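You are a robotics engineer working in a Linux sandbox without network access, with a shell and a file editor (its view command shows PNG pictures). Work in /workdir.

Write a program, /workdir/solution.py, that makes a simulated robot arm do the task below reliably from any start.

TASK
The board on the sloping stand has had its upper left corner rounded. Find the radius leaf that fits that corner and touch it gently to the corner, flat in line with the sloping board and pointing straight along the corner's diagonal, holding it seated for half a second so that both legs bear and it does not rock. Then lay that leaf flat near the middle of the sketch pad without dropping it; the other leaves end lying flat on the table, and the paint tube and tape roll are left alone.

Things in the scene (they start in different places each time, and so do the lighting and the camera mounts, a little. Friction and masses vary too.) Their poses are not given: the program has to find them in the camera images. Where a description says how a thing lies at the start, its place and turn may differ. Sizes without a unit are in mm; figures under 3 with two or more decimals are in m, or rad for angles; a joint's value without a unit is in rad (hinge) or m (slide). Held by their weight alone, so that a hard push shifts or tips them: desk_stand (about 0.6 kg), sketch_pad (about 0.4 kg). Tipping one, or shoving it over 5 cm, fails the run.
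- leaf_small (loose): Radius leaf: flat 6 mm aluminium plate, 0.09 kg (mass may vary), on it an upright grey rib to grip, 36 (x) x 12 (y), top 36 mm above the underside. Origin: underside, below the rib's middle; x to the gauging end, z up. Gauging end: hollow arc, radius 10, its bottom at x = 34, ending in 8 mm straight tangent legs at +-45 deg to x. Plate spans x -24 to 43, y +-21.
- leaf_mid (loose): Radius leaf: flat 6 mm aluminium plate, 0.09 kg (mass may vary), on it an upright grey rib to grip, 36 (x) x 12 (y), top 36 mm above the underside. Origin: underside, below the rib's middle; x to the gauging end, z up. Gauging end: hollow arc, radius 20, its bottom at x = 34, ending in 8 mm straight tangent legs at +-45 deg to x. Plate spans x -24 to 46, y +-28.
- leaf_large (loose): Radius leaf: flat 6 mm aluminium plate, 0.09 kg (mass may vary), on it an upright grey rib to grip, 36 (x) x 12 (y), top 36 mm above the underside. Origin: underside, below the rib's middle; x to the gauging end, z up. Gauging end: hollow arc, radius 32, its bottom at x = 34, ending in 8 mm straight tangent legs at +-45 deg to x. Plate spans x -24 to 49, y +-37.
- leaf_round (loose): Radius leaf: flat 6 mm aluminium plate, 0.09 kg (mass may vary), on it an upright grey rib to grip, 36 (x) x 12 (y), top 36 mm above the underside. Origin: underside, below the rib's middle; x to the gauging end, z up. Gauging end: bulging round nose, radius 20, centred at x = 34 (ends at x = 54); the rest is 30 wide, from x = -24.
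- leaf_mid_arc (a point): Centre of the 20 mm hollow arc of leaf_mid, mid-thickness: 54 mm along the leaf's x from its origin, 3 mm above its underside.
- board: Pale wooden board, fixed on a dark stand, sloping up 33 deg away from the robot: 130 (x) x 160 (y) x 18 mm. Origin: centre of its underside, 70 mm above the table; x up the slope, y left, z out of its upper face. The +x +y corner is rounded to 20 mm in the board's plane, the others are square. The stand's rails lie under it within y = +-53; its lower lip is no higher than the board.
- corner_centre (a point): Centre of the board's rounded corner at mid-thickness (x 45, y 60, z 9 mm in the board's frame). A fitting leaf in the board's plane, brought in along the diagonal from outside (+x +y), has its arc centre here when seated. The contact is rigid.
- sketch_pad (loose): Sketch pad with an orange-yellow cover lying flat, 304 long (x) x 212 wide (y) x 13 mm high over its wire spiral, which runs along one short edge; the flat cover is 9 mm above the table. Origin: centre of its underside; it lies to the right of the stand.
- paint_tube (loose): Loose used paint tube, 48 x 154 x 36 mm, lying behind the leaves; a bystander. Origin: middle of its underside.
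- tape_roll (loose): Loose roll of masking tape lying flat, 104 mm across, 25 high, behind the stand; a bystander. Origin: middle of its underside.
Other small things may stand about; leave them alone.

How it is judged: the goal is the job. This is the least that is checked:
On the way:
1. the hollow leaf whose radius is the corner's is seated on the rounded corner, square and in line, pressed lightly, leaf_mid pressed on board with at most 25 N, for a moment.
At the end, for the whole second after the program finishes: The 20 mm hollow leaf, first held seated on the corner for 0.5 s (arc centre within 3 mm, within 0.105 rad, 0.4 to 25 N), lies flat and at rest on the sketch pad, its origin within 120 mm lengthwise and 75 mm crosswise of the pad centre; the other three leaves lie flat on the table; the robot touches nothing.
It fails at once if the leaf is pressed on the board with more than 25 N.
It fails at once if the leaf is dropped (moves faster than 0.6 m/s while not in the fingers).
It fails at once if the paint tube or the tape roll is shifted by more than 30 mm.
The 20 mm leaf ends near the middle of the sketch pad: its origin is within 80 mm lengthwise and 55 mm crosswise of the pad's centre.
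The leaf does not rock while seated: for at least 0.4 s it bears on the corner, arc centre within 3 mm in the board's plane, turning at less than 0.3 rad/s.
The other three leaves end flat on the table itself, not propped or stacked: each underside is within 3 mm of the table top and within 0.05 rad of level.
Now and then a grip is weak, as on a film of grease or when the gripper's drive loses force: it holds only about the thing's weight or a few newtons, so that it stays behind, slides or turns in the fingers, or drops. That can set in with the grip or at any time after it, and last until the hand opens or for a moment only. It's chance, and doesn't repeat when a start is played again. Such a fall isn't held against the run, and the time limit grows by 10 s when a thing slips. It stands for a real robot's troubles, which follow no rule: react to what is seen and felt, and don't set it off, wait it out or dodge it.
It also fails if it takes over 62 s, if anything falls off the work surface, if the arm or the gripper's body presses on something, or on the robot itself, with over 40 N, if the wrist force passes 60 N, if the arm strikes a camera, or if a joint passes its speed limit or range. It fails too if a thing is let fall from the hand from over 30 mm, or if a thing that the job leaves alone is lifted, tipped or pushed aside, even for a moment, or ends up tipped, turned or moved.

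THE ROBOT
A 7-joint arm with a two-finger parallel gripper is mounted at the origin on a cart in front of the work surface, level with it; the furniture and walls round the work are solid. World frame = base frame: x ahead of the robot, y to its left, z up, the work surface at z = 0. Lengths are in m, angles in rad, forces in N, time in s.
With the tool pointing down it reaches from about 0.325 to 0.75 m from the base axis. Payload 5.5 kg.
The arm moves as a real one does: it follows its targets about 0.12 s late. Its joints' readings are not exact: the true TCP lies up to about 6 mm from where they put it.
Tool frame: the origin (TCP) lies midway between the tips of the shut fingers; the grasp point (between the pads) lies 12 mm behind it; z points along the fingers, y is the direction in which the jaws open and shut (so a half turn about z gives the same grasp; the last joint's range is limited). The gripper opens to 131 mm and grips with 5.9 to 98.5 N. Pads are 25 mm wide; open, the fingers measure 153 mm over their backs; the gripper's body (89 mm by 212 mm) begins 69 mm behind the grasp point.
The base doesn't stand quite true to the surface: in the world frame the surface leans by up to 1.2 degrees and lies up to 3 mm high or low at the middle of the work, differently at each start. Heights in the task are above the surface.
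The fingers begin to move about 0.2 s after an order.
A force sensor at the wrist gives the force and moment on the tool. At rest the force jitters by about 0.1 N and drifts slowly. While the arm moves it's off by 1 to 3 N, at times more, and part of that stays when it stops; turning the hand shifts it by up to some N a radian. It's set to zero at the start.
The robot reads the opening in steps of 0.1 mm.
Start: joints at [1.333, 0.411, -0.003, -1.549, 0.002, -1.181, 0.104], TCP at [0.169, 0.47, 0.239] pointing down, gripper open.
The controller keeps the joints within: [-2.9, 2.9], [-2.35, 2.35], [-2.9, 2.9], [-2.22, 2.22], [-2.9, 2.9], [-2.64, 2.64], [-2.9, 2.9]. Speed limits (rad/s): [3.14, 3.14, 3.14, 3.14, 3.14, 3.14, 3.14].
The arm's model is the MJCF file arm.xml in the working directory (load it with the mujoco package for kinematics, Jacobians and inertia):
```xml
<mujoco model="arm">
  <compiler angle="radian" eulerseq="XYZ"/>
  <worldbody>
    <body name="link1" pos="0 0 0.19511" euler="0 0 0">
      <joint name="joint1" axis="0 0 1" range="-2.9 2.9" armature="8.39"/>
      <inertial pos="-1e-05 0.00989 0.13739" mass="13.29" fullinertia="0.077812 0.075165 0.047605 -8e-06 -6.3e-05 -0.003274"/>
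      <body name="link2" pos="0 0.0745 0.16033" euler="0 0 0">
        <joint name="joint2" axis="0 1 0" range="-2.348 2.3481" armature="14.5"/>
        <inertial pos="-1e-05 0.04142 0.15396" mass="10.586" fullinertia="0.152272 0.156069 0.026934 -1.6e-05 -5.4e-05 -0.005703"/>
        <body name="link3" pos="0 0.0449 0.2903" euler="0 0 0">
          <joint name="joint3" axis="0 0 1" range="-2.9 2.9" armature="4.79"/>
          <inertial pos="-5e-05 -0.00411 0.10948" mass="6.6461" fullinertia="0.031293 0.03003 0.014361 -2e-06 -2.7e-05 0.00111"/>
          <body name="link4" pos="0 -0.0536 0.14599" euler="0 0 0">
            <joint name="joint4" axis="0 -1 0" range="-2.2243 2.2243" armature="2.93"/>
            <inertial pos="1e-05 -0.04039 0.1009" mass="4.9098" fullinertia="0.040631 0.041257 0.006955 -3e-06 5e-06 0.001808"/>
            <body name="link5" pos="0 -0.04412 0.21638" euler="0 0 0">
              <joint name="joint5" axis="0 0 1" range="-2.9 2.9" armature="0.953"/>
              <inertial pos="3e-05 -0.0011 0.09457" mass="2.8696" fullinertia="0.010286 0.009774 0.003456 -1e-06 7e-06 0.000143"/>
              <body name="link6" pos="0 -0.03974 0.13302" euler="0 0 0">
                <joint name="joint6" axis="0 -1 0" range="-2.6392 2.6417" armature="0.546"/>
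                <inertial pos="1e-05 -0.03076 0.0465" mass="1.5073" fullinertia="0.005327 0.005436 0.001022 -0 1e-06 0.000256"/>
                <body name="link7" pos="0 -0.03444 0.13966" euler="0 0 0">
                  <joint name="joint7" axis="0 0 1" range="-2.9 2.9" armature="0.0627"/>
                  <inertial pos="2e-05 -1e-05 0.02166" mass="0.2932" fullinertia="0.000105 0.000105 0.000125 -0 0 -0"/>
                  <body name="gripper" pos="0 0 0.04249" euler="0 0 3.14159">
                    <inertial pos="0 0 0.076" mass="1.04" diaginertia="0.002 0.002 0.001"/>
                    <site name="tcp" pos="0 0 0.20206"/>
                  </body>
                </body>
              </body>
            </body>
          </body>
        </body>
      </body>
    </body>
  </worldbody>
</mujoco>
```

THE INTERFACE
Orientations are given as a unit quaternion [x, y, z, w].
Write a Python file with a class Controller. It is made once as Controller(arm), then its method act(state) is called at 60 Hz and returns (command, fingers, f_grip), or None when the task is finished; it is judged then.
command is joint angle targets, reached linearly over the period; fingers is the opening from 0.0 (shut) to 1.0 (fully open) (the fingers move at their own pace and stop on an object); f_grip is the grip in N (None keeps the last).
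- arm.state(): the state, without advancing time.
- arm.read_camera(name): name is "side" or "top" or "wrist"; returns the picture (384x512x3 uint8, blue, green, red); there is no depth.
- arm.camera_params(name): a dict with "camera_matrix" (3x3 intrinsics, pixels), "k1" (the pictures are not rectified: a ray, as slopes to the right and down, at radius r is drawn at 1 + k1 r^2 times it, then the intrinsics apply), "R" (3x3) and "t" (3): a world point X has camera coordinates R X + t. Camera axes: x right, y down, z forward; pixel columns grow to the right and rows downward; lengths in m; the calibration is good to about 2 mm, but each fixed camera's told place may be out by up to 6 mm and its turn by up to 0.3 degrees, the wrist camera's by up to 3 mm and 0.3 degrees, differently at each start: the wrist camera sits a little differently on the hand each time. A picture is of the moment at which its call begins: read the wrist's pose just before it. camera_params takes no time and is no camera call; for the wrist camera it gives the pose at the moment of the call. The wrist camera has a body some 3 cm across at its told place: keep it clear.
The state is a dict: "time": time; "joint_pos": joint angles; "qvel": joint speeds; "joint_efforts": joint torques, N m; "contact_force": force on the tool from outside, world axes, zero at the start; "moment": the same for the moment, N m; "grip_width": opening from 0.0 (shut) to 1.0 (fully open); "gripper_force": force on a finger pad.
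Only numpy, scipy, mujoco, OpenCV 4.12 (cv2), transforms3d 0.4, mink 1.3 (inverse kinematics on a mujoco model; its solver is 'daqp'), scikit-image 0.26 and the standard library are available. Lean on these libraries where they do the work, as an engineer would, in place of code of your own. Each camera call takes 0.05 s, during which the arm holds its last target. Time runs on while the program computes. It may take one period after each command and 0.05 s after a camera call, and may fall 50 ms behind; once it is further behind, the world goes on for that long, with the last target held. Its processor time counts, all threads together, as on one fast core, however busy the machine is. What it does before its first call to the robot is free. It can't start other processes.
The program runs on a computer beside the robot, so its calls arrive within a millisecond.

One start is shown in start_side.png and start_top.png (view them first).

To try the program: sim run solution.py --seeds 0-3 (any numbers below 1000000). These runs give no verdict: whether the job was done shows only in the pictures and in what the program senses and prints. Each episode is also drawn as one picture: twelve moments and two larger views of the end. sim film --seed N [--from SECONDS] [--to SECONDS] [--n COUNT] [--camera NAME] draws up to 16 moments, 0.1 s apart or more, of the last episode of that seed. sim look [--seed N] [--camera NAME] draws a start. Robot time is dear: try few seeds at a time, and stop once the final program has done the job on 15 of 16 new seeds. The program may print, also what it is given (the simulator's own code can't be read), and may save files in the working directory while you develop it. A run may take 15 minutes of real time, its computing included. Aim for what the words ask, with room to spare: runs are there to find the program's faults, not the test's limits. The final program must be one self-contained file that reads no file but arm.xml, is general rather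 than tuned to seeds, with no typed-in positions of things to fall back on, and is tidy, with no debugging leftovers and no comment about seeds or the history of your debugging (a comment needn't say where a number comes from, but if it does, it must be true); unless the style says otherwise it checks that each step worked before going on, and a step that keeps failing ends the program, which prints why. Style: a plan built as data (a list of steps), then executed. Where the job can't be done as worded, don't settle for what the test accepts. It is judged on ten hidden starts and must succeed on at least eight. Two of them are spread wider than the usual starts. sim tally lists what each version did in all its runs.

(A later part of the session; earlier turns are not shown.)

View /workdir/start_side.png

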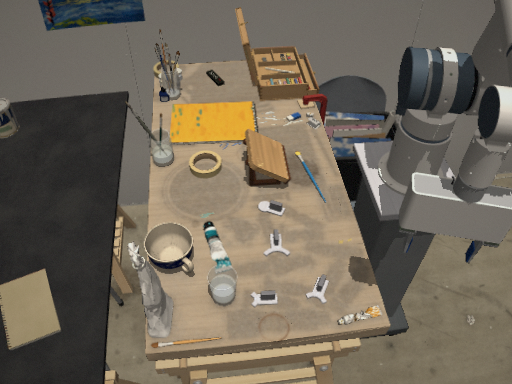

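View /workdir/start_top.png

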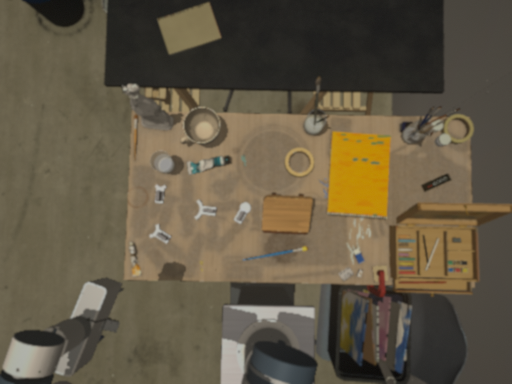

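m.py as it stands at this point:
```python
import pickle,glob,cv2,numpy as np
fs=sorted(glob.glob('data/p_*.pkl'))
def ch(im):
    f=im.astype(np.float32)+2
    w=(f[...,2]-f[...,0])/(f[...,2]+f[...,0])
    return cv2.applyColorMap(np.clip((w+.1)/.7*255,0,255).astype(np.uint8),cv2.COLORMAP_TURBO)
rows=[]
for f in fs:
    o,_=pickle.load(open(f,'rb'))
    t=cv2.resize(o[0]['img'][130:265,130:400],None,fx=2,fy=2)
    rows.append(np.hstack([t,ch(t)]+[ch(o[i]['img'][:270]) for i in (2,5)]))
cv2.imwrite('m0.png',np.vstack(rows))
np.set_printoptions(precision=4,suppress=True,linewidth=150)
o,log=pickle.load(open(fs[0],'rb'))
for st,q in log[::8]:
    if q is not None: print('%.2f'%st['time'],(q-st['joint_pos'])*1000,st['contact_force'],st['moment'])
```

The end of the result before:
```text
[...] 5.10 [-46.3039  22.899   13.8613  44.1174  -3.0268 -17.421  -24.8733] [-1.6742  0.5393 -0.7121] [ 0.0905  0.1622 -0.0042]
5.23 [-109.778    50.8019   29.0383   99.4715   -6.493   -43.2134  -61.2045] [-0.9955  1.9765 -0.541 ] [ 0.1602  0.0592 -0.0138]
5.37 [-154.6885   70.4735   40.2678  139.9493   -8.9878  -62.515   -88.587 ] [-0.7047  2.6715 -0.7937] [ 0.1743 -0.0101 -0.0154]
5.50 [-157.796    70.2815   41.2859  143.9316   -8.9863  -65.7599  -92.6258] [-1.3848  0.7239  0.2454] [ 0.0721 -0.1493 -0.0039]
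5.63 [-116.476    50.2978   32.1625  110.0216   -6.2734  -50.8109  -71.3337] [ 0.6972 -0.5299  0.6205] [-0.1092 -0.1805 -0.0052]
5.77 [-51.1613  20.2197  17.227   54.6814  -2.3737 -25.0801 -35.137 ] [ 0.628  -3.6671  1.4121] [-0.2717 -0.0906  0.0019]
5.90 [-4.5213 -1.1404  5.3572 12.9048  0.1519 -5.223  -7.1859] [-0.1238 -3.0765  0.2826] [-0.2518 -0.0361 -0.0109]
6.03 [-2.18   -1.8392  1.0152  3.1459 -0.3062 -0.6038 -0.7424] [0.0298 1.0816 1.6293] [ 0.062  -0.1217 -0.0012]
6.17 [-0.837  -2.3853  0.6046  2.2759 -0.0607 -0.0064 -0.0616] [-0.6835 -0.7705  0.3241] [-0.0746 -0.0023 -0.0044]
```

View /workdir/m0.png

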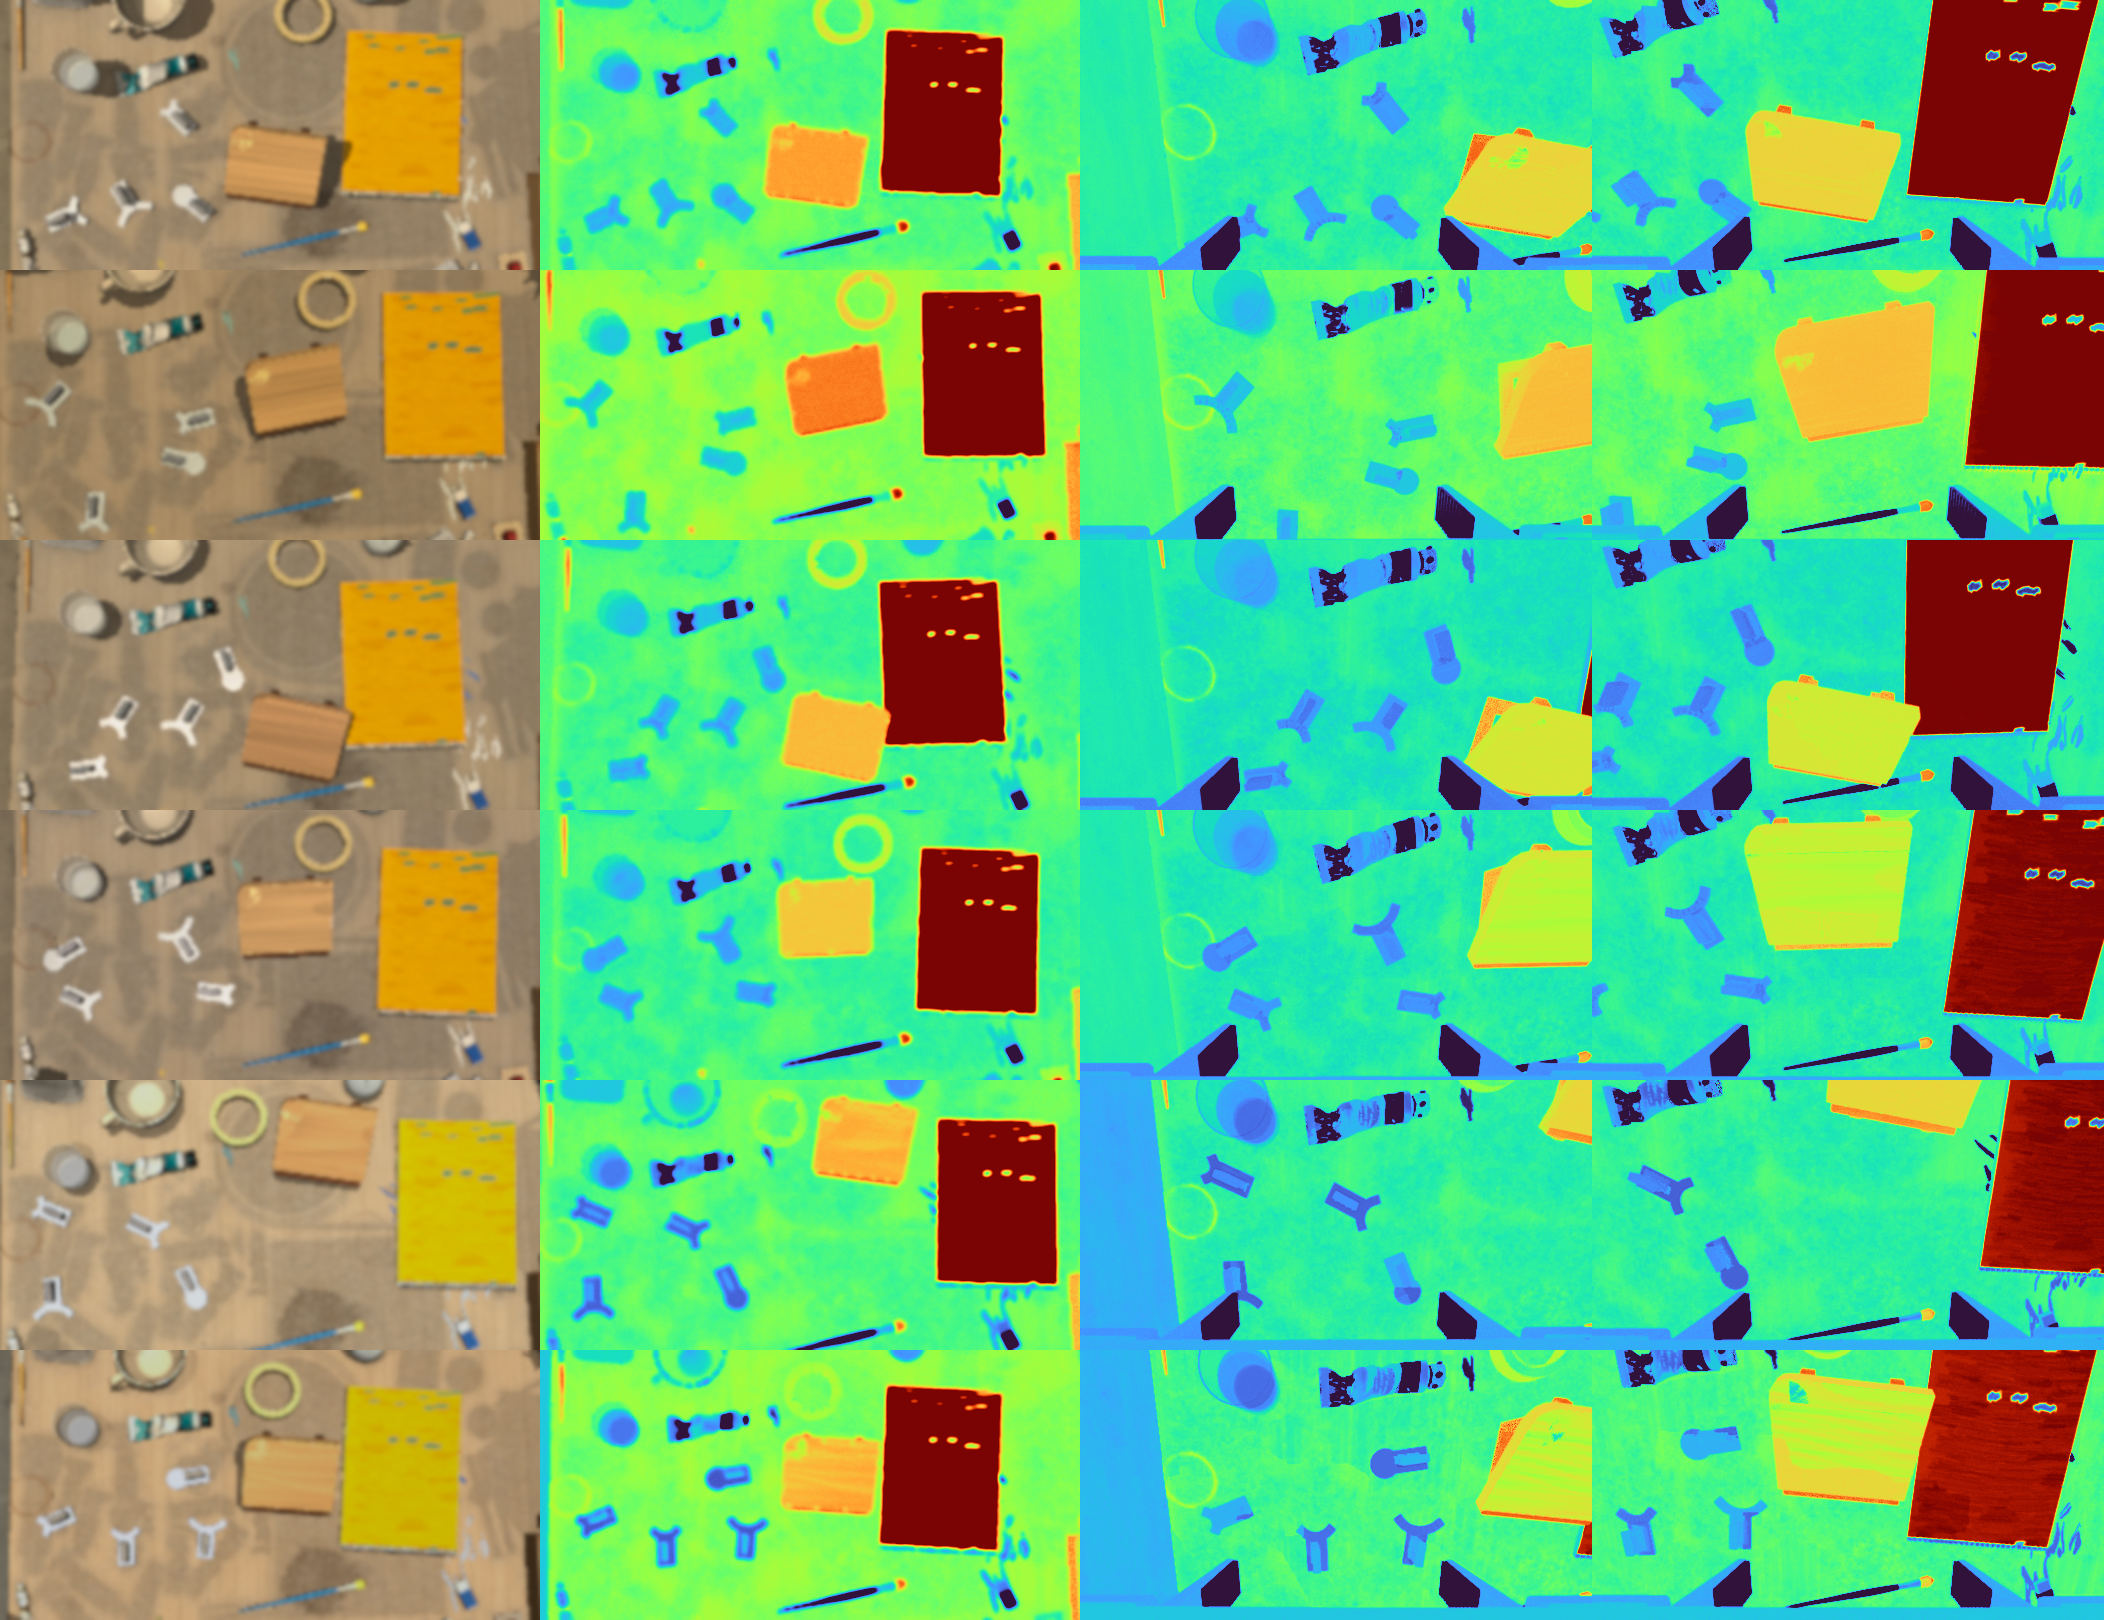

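```bash
cd /workdir; mkdir -p tops; for s in $(seq 100 139); do f=$(sim look --seed $s --camera top | awk '{print $2}'); mv $f tops/$s.png; done
cat > m.py <<'E'
import cv2,glob,numpy as np,pickle,mujoco
ims=[cv2.imread(f)[80:310,110:440] for f in sorted(glob.glob('tops/*.png'))]
print(cv2.imread('tops/100.png').shape)
cv2.imwrite('m0.png',np.vstack([np.hstack(ims[i:i+5]) for i in range(0,40,5)]))
np.set_printoptions(precision=4,suppress=True,linewidth=150)
m=mujoco.MjModel.from_xml_path('arm.xml');d=mujoco.MjData(m)
for f in sorted(glob.glob('data/p_*.pkl')):
  o,_=pickle.load(open(f,'rb'))
  for v in o[:5]:
    P=v['P'];C=-P['R'].T@P['t']
    d.qpos[:]=v['q'];mujoco.mj_kinematics(m,d);p=d.site_xpos[0];R=d.site_xmat[0].reshape(3,3)
    print(v['cam'],R.T@(C-p) if v['cam']=='wrist' else C,(R.T@P['R'].T)[:,2],P['camera_matrix'][[0,0,1],[0,2,2]],round(P['k1'],3))
E
python m.py
```

View /workdir/m0.png

```text
(384, 512, 3)
top [0.3831 0.0502 1.4191] [0.0628 0.0877 0.9942] [391.7806 254.7941 197.7338] 0.046
side [0.6567 0.9502 1.0749] [-0.6416  0.1377  0.7545] [464.6393 254.9913 190.375 ] -0.169
wrist [ 0.0712 -0.0016 -0.1813] [-0.2394 -0.002   0.9709] [295.3676 255.7663 190.1343] -0.009
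wrist [ 0.0712 -0.0016 -0.1813] [-0.2394 -0.0019  0.9709] [295.3676 255.7663 190.1343] -0.009
wrist [ 0.0712 -0.0016 -0.1813] [-0.2394 -0.0019  0.9709] [295.3676 255.7663 190.1343] -0.009
top [0.4249 0.0789 1.3931] [0.026 0.057 0.998] [391.7806 254.7941 197.7338] 0.046
side [0.673  0.9712 1.0641] [-0.6685  0.117   0.7344] [464.6393 254.9913 190.375 ] -0.169
wrist [ 0.0712 -0.0016 -0.1813] [-0.2394 -0.0019  0.9709] [295.3676 255.7663 190.1343] -0.009
wrist [ 0.0712 -0.0016 -0.1813] [-0.2394 -0.0019  0.9709] [295.3676 255.7663 190.1343] -0.009
wrist [ 0.0712 -0.0016 -0.1813] [-0.2394 -0.0019  0.9709] [295.3676 255.7663 190.1343] -0.009
top [0.4025 0.0725 1.3988] [0.0425 0.0908 0.995 ] [391.7806 254.7941 197.7338] 0.046
side [0.6382 0.9534 1.0569] [-0.6697  0.1402  0.7292] [464.6393 254.9913 190.375 ] -0.169
wrist [ 0.0712 -0.0016 -0.1813] [-0.2395 -0.0019  0.9709] [295.3676 255.7663 190.1343] -0.009
wrist [ 0.0712 -0.0016 -0.1813] [-0.2395 -0.0019  0.9709] [295.3676 255.7663 190.1343] -0.009
wrist [ 0.0712 -0.0016 -0.1813] [-0.2395 -0.0019  0.9709] [295.3676 255.7663 190.1343] -0.009
top [0.3753 0.0613 1.4102] [0.0559 0.0928 0.9941] [391.7806 254.7941 197.7338] 0.046
side [0.6163 0.9565 1.0642] [-0.6383  0.1584  0.7533] [464.6393 254.9913 190.375 ] -0.169
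wrist [ 0.0712 -0.0016 -0.1813] [-0.2394 -0.0019  0.9709] [295.3676 255.7663 190.1343] -0.009
wrist [ 0.0713 -0.0016 -0.1813] [-0.2394 -0.0019  0.9709] [295.3676 255.7663 190.1343] -0.009
wrist [ 0.0712 -0.0016 -0.1813] [-0.2395 -0.0019  0.9709] [295.3676 255.7663 190.1343] -0.009
top [0.4203 0.0805 1.3923] [0.0254 0.0887 0.9957] [391.7806 254.7941 197.7338] 0.046
side [0.6569 0.9751 1.0664] [-0.6737  0.146   0.7245] [464.6393 254.9913 190.375 ] -0.169
wrist [ 0.0712 -0.0016 -0.1813] [-0.2394 -0.0019  0.9709] [295.3676 255.7663 190.1343] -0.009
wrist [ 0.0712 -0.0016 -0.1813] [-0.2395 -0.0019  0.9709] [295.3676 255.7663 190.1343] -0.009
wrist [ 0.0712 -0.0016 -0.1813] [-0.2394 -0.0019  0.9709] [295.3676 255.7663 190.1343] -0.009
top [0.3789 0.0514 1.4171] [0.0485 0.097  0.9941] [391.7806 254.7941 197.7338] 0.046
side [0.6667 0.9417 1.0677] [-0.6522  0.1131  0.7496] [464.6393 254.9913 190.375 ] -0.169
wrist [ 0.0712 -0.0016 -0.1813] [-0.2394 -0.0019  0.9709] [295.3676 255.7663 190.1343] -0.009
wrist [ 0.0712 -0.0016 -0.1813] [-0.2394 -0.0019  0.9709] [295.3676 255.7663 190.1343] -0.009
wrist [ 0.0712 -0.0016 -0.1813] [-0.2394 -0.0019  0.9709] [295.3676 255.7663 190.1343] -0.009
```

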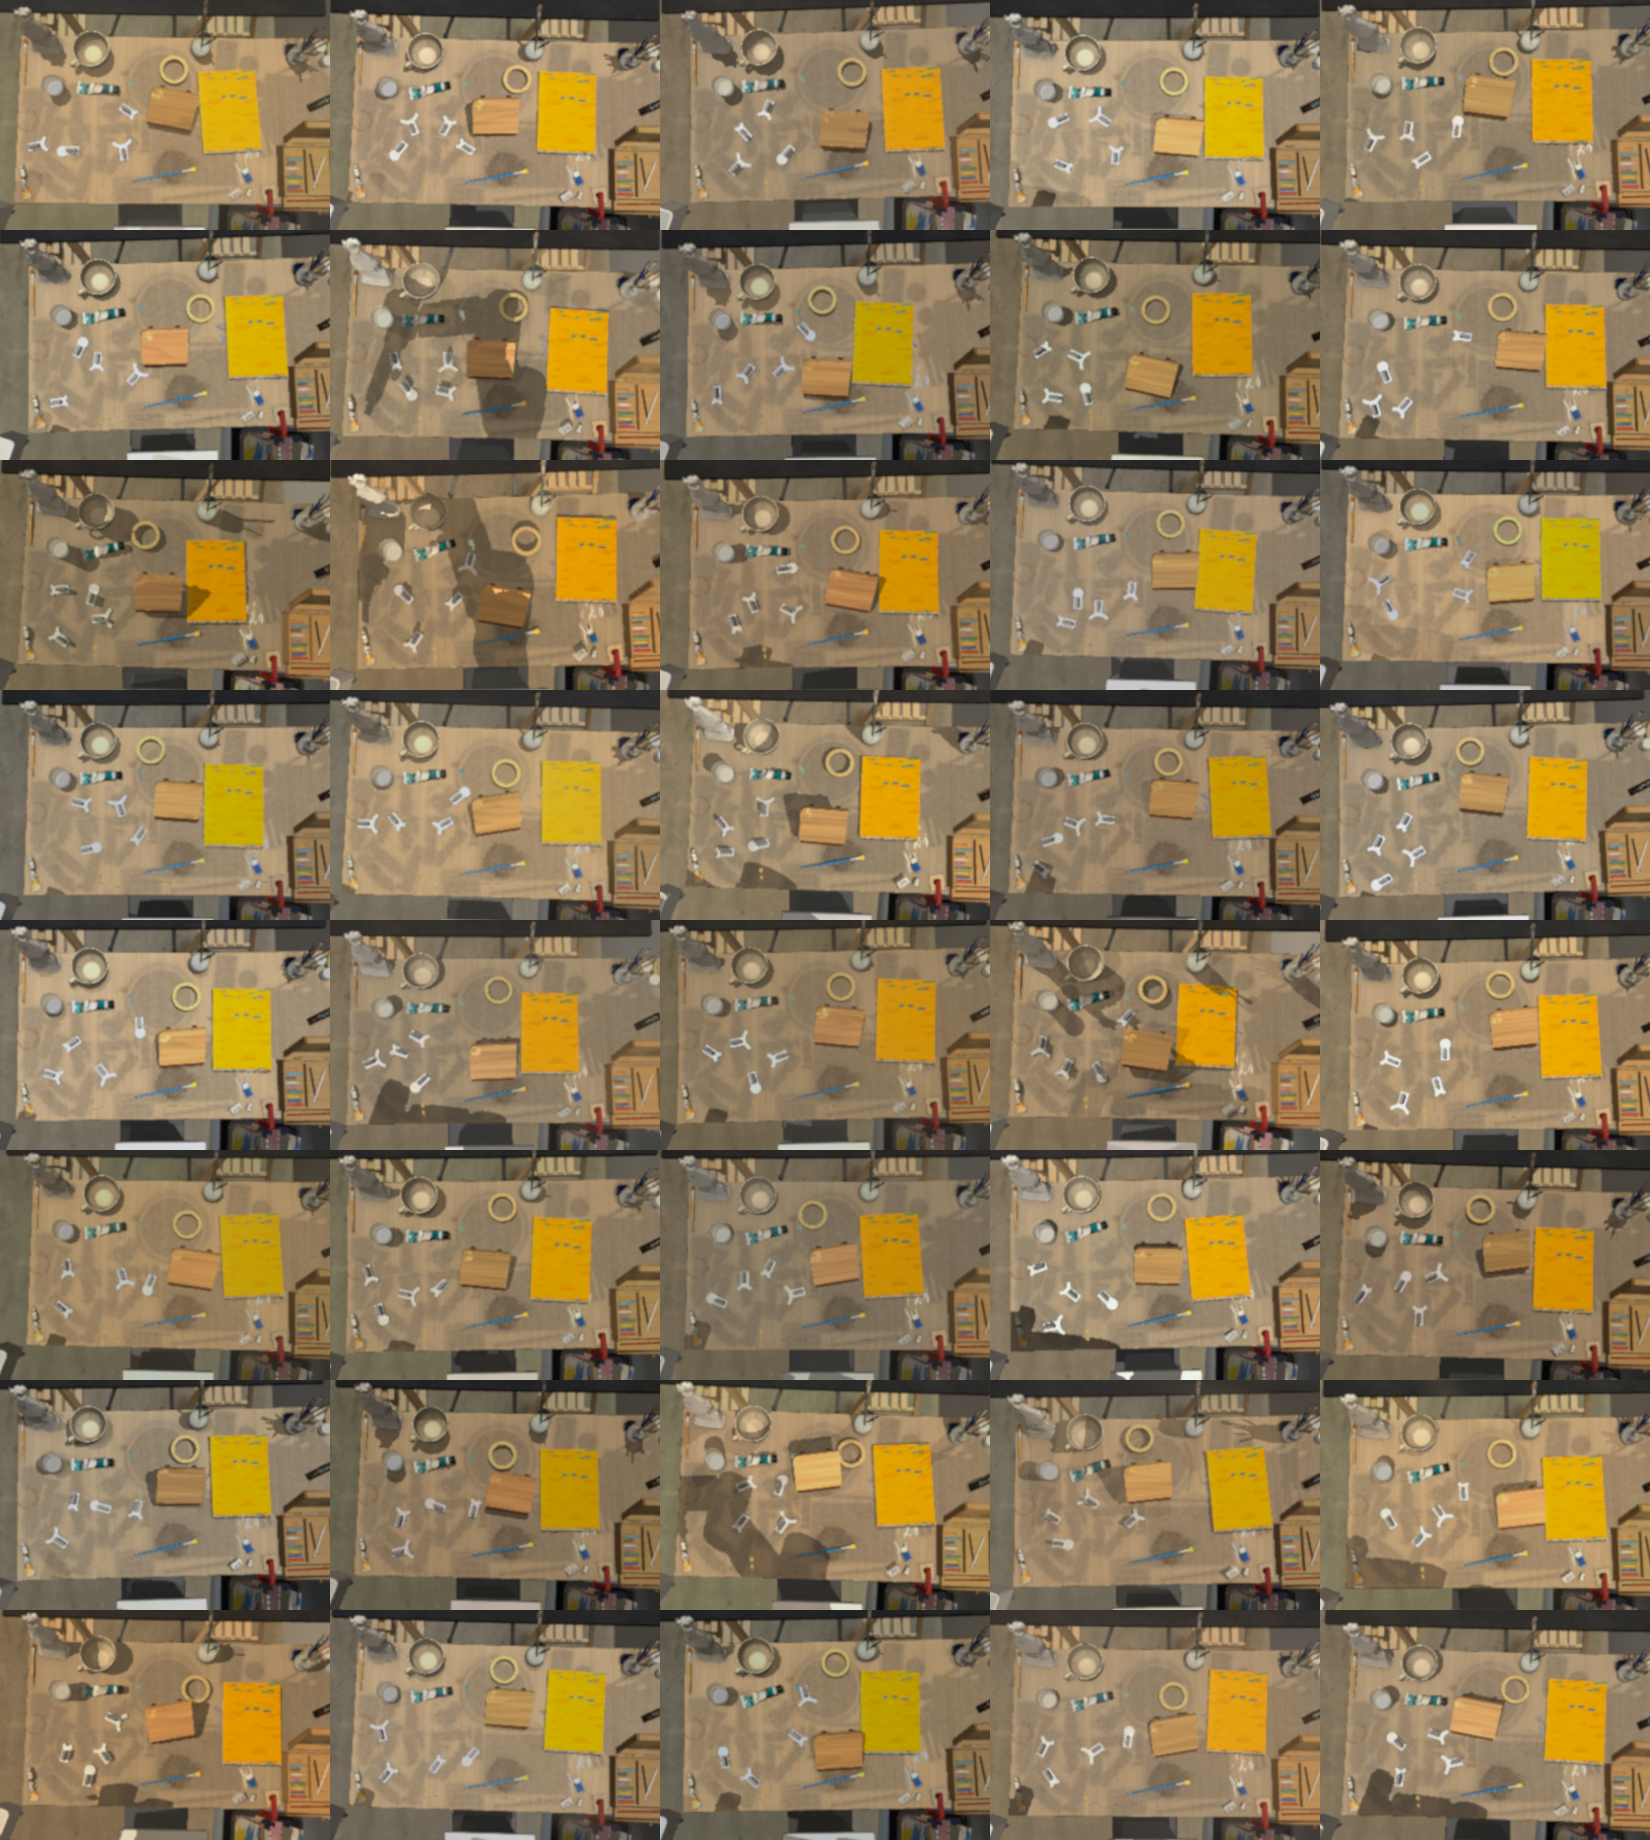

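```bash
cd /workdir; cat > k.py <<'E'
import numpy as np, mujoco, mink, time
from scipy.spatial.transform import Rotation as Rot
from scipy.optimize import least_squares
np.set_printoptions(precision=2,suppress=True,linewidth=170)
m=mujoco.MjModel.from_xml_path('arm.xml');d=mujoco.MjData(m)
def T(p=(0,0,0),r=(0,0,0)):
    M=np.eye(4);M[:3,:3]=Rot.from_rotvec(r).as_matrix();M[:3,3]=p;return M
lim=np.array([2.9,2.35,2.9,2.22,2.9,2.64,2.9])-.08
m.jnt_range[:]=np.c_[-lim,lim]
cfg=mink.Configuration(m);ft=mink.FrameTask('tcp','site',1,.3);L=[mink.ConfigurationLimit(m)]
pt=mink.PostureTask(m,np.array([0,0,.01,0,.01,0,.003]));pt.set_target(np.zeros(7))
def ik(M,q):
    cfg.update(q);ft.set_target(mink.SE3.from_matrix(M))
    for i in range(60):
        v=mink.solve_ik(cfg,[ft,pt] if i<40 else [ft],1,'daqp',1e-4,limits=L);v*=min(1,.3/(abs(v).max()+1e-9));cfg.integrate_inplace(v,1)
    return cfg.q.copy(),np.linalg.norm(ft.compute_error(cfg))
def seed(M):
    a=np.arctan2(M[1,3],M[0,3])+.1;psi=np.arctan2(M[1,0],M[0,0]);j=(a-psi+np.pi)%(2*np.pi)-np.pi
    return np.array([a,.4,0,-1.6,0,-1.1,np.clip(j,-2.7,2.7)])
t=time.time();n=0
for bx in (.42,.5,.66):
 for by,yaw in ((0,0),(.05,-.3),(-.08,.3)):
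  for ph in (0,12,24):
    B=T((bx,by,.07),(0,0,yaw))@T(r=(0,-np.radians(33),0))
    Lf=B@T((.045,.06,.006),(0,0,-3*np.pi/4))@T((-.054,0,0))
    G=T((0,0,.028),(0,-np.radians(ph),0))@T(r=(np.pi,0,0))@T((0,0,.012))
    s=seed(Lf@G);s[6]=2.5
    q,e=ik(Lf@G,s);q2,e2=ik(Lf@T((.04,0,.04))@G,q);n+=2
    print(bx,by,yaw,ph,q,'%.4f'%e,q2,'%.4f'%e2)
print((time.time()-t)/n)
for x,y in((.36,.12),(.4,.4),(.6,.15)):
  for h in (150,165,180,195,210):
    M=T((x,y,.016),(0,0,np.radians(h)+np.arctan2(y,x)))@T(r=(np.pi,0,0));print(x,y,h,*ik(M,seed(M)))
E
python k.py
cat > m.py <<'E'
import pickle,glob,cv2,numpy as np
fs=sorted(glob.glob('data/p_*.pkl'));o,_=pickle.load(open(fs[1],'rb'))
cv2.imwrite('m0.png',np.hstack([cv2.resize(o[1]['img'][180:350,110:280],None,fx=5,fy=5,interpolation=cv2.INTER_CUBIC),cv2.resize(o[1]['img'][130:300,342:512],None,fx=5,fy=5,interpolation=cv2.INTER_CUBIC)]))
E
python m.py
```

View /workdir/m0.png

```text
0.42 0 0 0 [ 0.93  0.56 -0.55 -2.14  0.62 -0.    2.27] 0.0000 [ 1.02  0.52 -0.78 -2.14  1.15 -0.15  1.66] 0.0000
0.42 0 0 12 [ 1.07  0.7  -0.67 -2.    0.18 -0.28  2.82] 0.0000 [ 1.17  0.62 -0.75 -2.12  0.18 -0.26  2.82] 0.0000
0.42 0 0 24 [ 1.08  0.84 -0.73 -1.76  0.23 -0.63  2.82] 0.0000 [ 1.16  0.76 -0.78 -1.89  0.21 -0.59  2.82] 0.0000
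0.42 0.05 -0.3 0 [ 1.22  0.9  -0.83 -1.9   0.6  -0.24  2.82] 0.0000 [ 1.36  0.85 -0.91 -2.02  0.64 -0.24  2.82] 0.0000
0.42 0.05 -0.3 12 [ 1.18  1.05 -0.96 -1.65  0.63 -0.64  2.82] 0.0000 [ 1.29  0.98 -1.01 -1.78  0.63 -0.62  2.82] 0.0000
0.42 0.05 -0.3 24 [ 1.08  1.19 -1.06 -1.39  0.67 -1.    2.82] 0.0000 [ 1.18  1.12 -1.07 -1.54  0.64 -0.96  2.82] 0.0000
0.42 -0.08 0.3 0 [ 0.31  0.43 -0.55 -2.14  1.44 -0.45  0.62] 0.0000 [ 0.34  0.48 -0.8  -2.14  1.44 -0.66  0.52] 0.0000
0.42 -0.08 0.3 12 [ 0.74  0.47 -0.55 -2.14  0.56 -0.18  1.86] 0.0000 [ 0.75  0.44 -0.73 -2.14  0.81 -0.29  1.49] 0.0000
0.42 -0.08 0.3 24 [ 0.94  0.6  -0.61 -2.1  -0.   -0.31  2.6 ] 0.0000 [ 0.99  0.56 -0.74 -2.14  0.17 -0.32  2.36] 0.0000
0.5 0 0 0 [ 0.74  0.61 -0.43 -2.03  0.21 -0.02  2.6 ] 0.0000 [ 0.77  0.5  -0.47 -2.14  0.26 -0.01  2.51] 0.0000
0.5 0 0 12 [ 0.86  0.73 -0.55 -1.82  0.08 -0.35  2.82] 0.0000 [ 0.91  0.63 -0.6  -1.96  0.05 -0.32  2.82] 0.0000
0.5 0 0 24 [ 0.89  0.88 -0.63 -1.56  0.14 -0.7   2.82] 0.0000 [ 0.94  0.78 -0.66 -1.72  0.11 -0.65  2.82] 0.0000
0.5 0.05 -0.3 0 [ 1.03  0.94 -0.77 -1.72  0.51 -0.3   2.82] 0.0000 [ 1.14  0.86 -0.82 -1.85  0.52 -0.27  2.82] 0.0000
0.5 0.05 -0.3 12 [ 1.    1.09 -0.91 -1.44  0.58 -0.71  2.82] 0.0000 [ 1.1   1.01 -0.94 -1.59  0.56 -0.67  2.82] 0.0000
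0.5 0.05 -0.3 24 [ 0.91  1.27 -1.06 -1.15  0.67 -1.09  2.82] 0.0000 [ 1.    1.16 -1.03 -1.33  0.61 -1.03  2.82] 0.0000
0.5 -0.08 0.3 0 [-0.09  0.33  0.1  -2.14  0.84 -0.18  1.25] 0.0000 [-0.12  0.28 -0.06 -2.14  0.96 -0.33  1.03] 0.0000
0.5 -0.08 0.3 12 [ 0.49  0.48 -0.31 -2.07  0.09 -0.18  2.26] 0.0000 [ 0.4   0.37 -0.31 -2.14  0.14 -0.2   2.11] 0.0000
0.5 -0.08 0.3 24 [ 0.73  0.65 -0.5  -1.9  -0.04 -0.4   2.54] 0.0000 [ 0.71  0.55 -0.53 -2.   -0.06 -0.37  2.48] 0.0000
0.66 0 0 0 [ 0.47  0.77 -0.28 -1.6   0.1  -0.24  2.59] 0.0000 [ 0.46  0.66 -0.28 -1.75  0.11 -0.2   2.53] 0.0000
0.66 0 0 12 [ 0.54  0.87 -0.35 -1.38 -0.04 -0.57  2.8 ] 0.0000 [ 0.56  0.77 -0.38 -1.54 -0.04 -0.51  2.76] 0.0000
0.66 0 0 24 [ 0.58  1.04 -0.43 -1.06 -0.01 -0.94  2.82] 0.0000 [ 0.6   0.91 -0.43 -1.27 -0.05 -0.86  2.82] 0.0000
0.66 0.05 -0.3 0 [ 0.74  1.09 -0.7  -1.25  0.44 -0.5   2.82] 0.0000 [ 0.8   0.98 -0.7  -1.43  0.4  -0.44  2.82] 0.0000
0.66 0.05 -0.3 12 [ 0.69  1.3  -0.95 -0.89  0.63 -0.95  2.82] 0.0000 [ 0.77  1.16 -0.87 -1.11  0.52 -0.86  2.82] 0.0000
0.66 0.05 -0.3 24 [ 0.5   1.55 -1.54 -0.45  1.16 -1.43  2.82] 0.0000 [ 0.66  1.38 -1.14 -0.73  0.75 -1.29  2.82] 0.0000
0.66 -0.08 0.3 0 [-0.07  0.56  0.16 -1.79  0.24 -0.25  1.87] 0.0000 [-0.22  0.46  0.22 -1.88  0.32 -0.28  1.73] 0.0000
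0.66 -0.08 0.3 12 [ 0.29  0.69 -0.18 -1.61  0.05 -0.41  2.23] 0.0000 [ 0.21  0.59 -0.15 -1.72  0.06 -0.39  2.14] 0.0000
0.66 -0.08 0.3 24 [ 0.46  0.83 -0.33 -1.43 -0.07 -0.63  2.46] 0.0000 [ 0.42  0.73 -0.34 -1.56 -0.08 -0.59  2.4 ] 0.0000
0.02232498151284677
0.36 0.12 150 [ 0.49  0.59 -0.03 -2.14  0.05 -0.41 -2.52] 1.4220500840710912e-16
0.36 0.12 165 [ 0.49  0.59 -0.03 -2.14  0.05 -0.41 -2.79] 1.193812447098184e-16
0.36 0.12 180 [ 0.44  0.58  0.07 -2.14 -0.14 -0.47 -2.82] 0.05131023166031167
0.36 0.12 195 [ 0.57  0.63 -0.15 -2.08  0.21 -0.45  2.82] 2.2633986948989007e-16
0.36 0.12 210 [ 0.54  0.62 -0.11 -2.1   0.15 -0.43  2.62] 1.4304896245381993e-16
0.4 0.4 150 [ 0.82  0.8   0.09 -1.59 -0.09 -0.76 -2.45] 1.6711069443220838e-16
0.4 0.4 165 [ 0.82  0.79  0.1  -1.6  -0.1  -0.76 -2.71] 1.6199010924212654e-16
0.4 0.4 180 [ 0.69  0.75  0.28 -1.69 -0.28 -0.75 -2.82] 5.721958498152797e-17
0.4 0.4 195 [ 0.99  0.9  -0.19 -1.46  0.21 -0.81  2.82] 3.7037057157525473e-16
0.4 0.4 210 [ 0.93  0.86 -0.09 -1.5   0.1  -0.78  2.64] 3.8283582482295026e-16
0.6 0.15 150 [ 0.28  0.89  0.08 -1.38 -0.08 -0.87 -2.48] 1.3877787807814457e-17
0.6 0.15 165 [ 0.28  0.89  0.09 -1.38 -0.09 -0.87 -2.73] 1.1527756336890508e-16
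0.6 0.15 180 [ 0.13  0.83  0.33 -1.51 -0.32 -0.86 -2.82] 5.621788895662531e-16
0.6 0.15 195 [ 0.44  1.   -0.21 -1.24  0.22 -0.93  2.82] 1.9078803932353506e-16
0.6 0.15 210 [ 0.37  0.94 -0.08 -1.3   0.08 -0.9   2.65] 1.1857187100668868e-16
```

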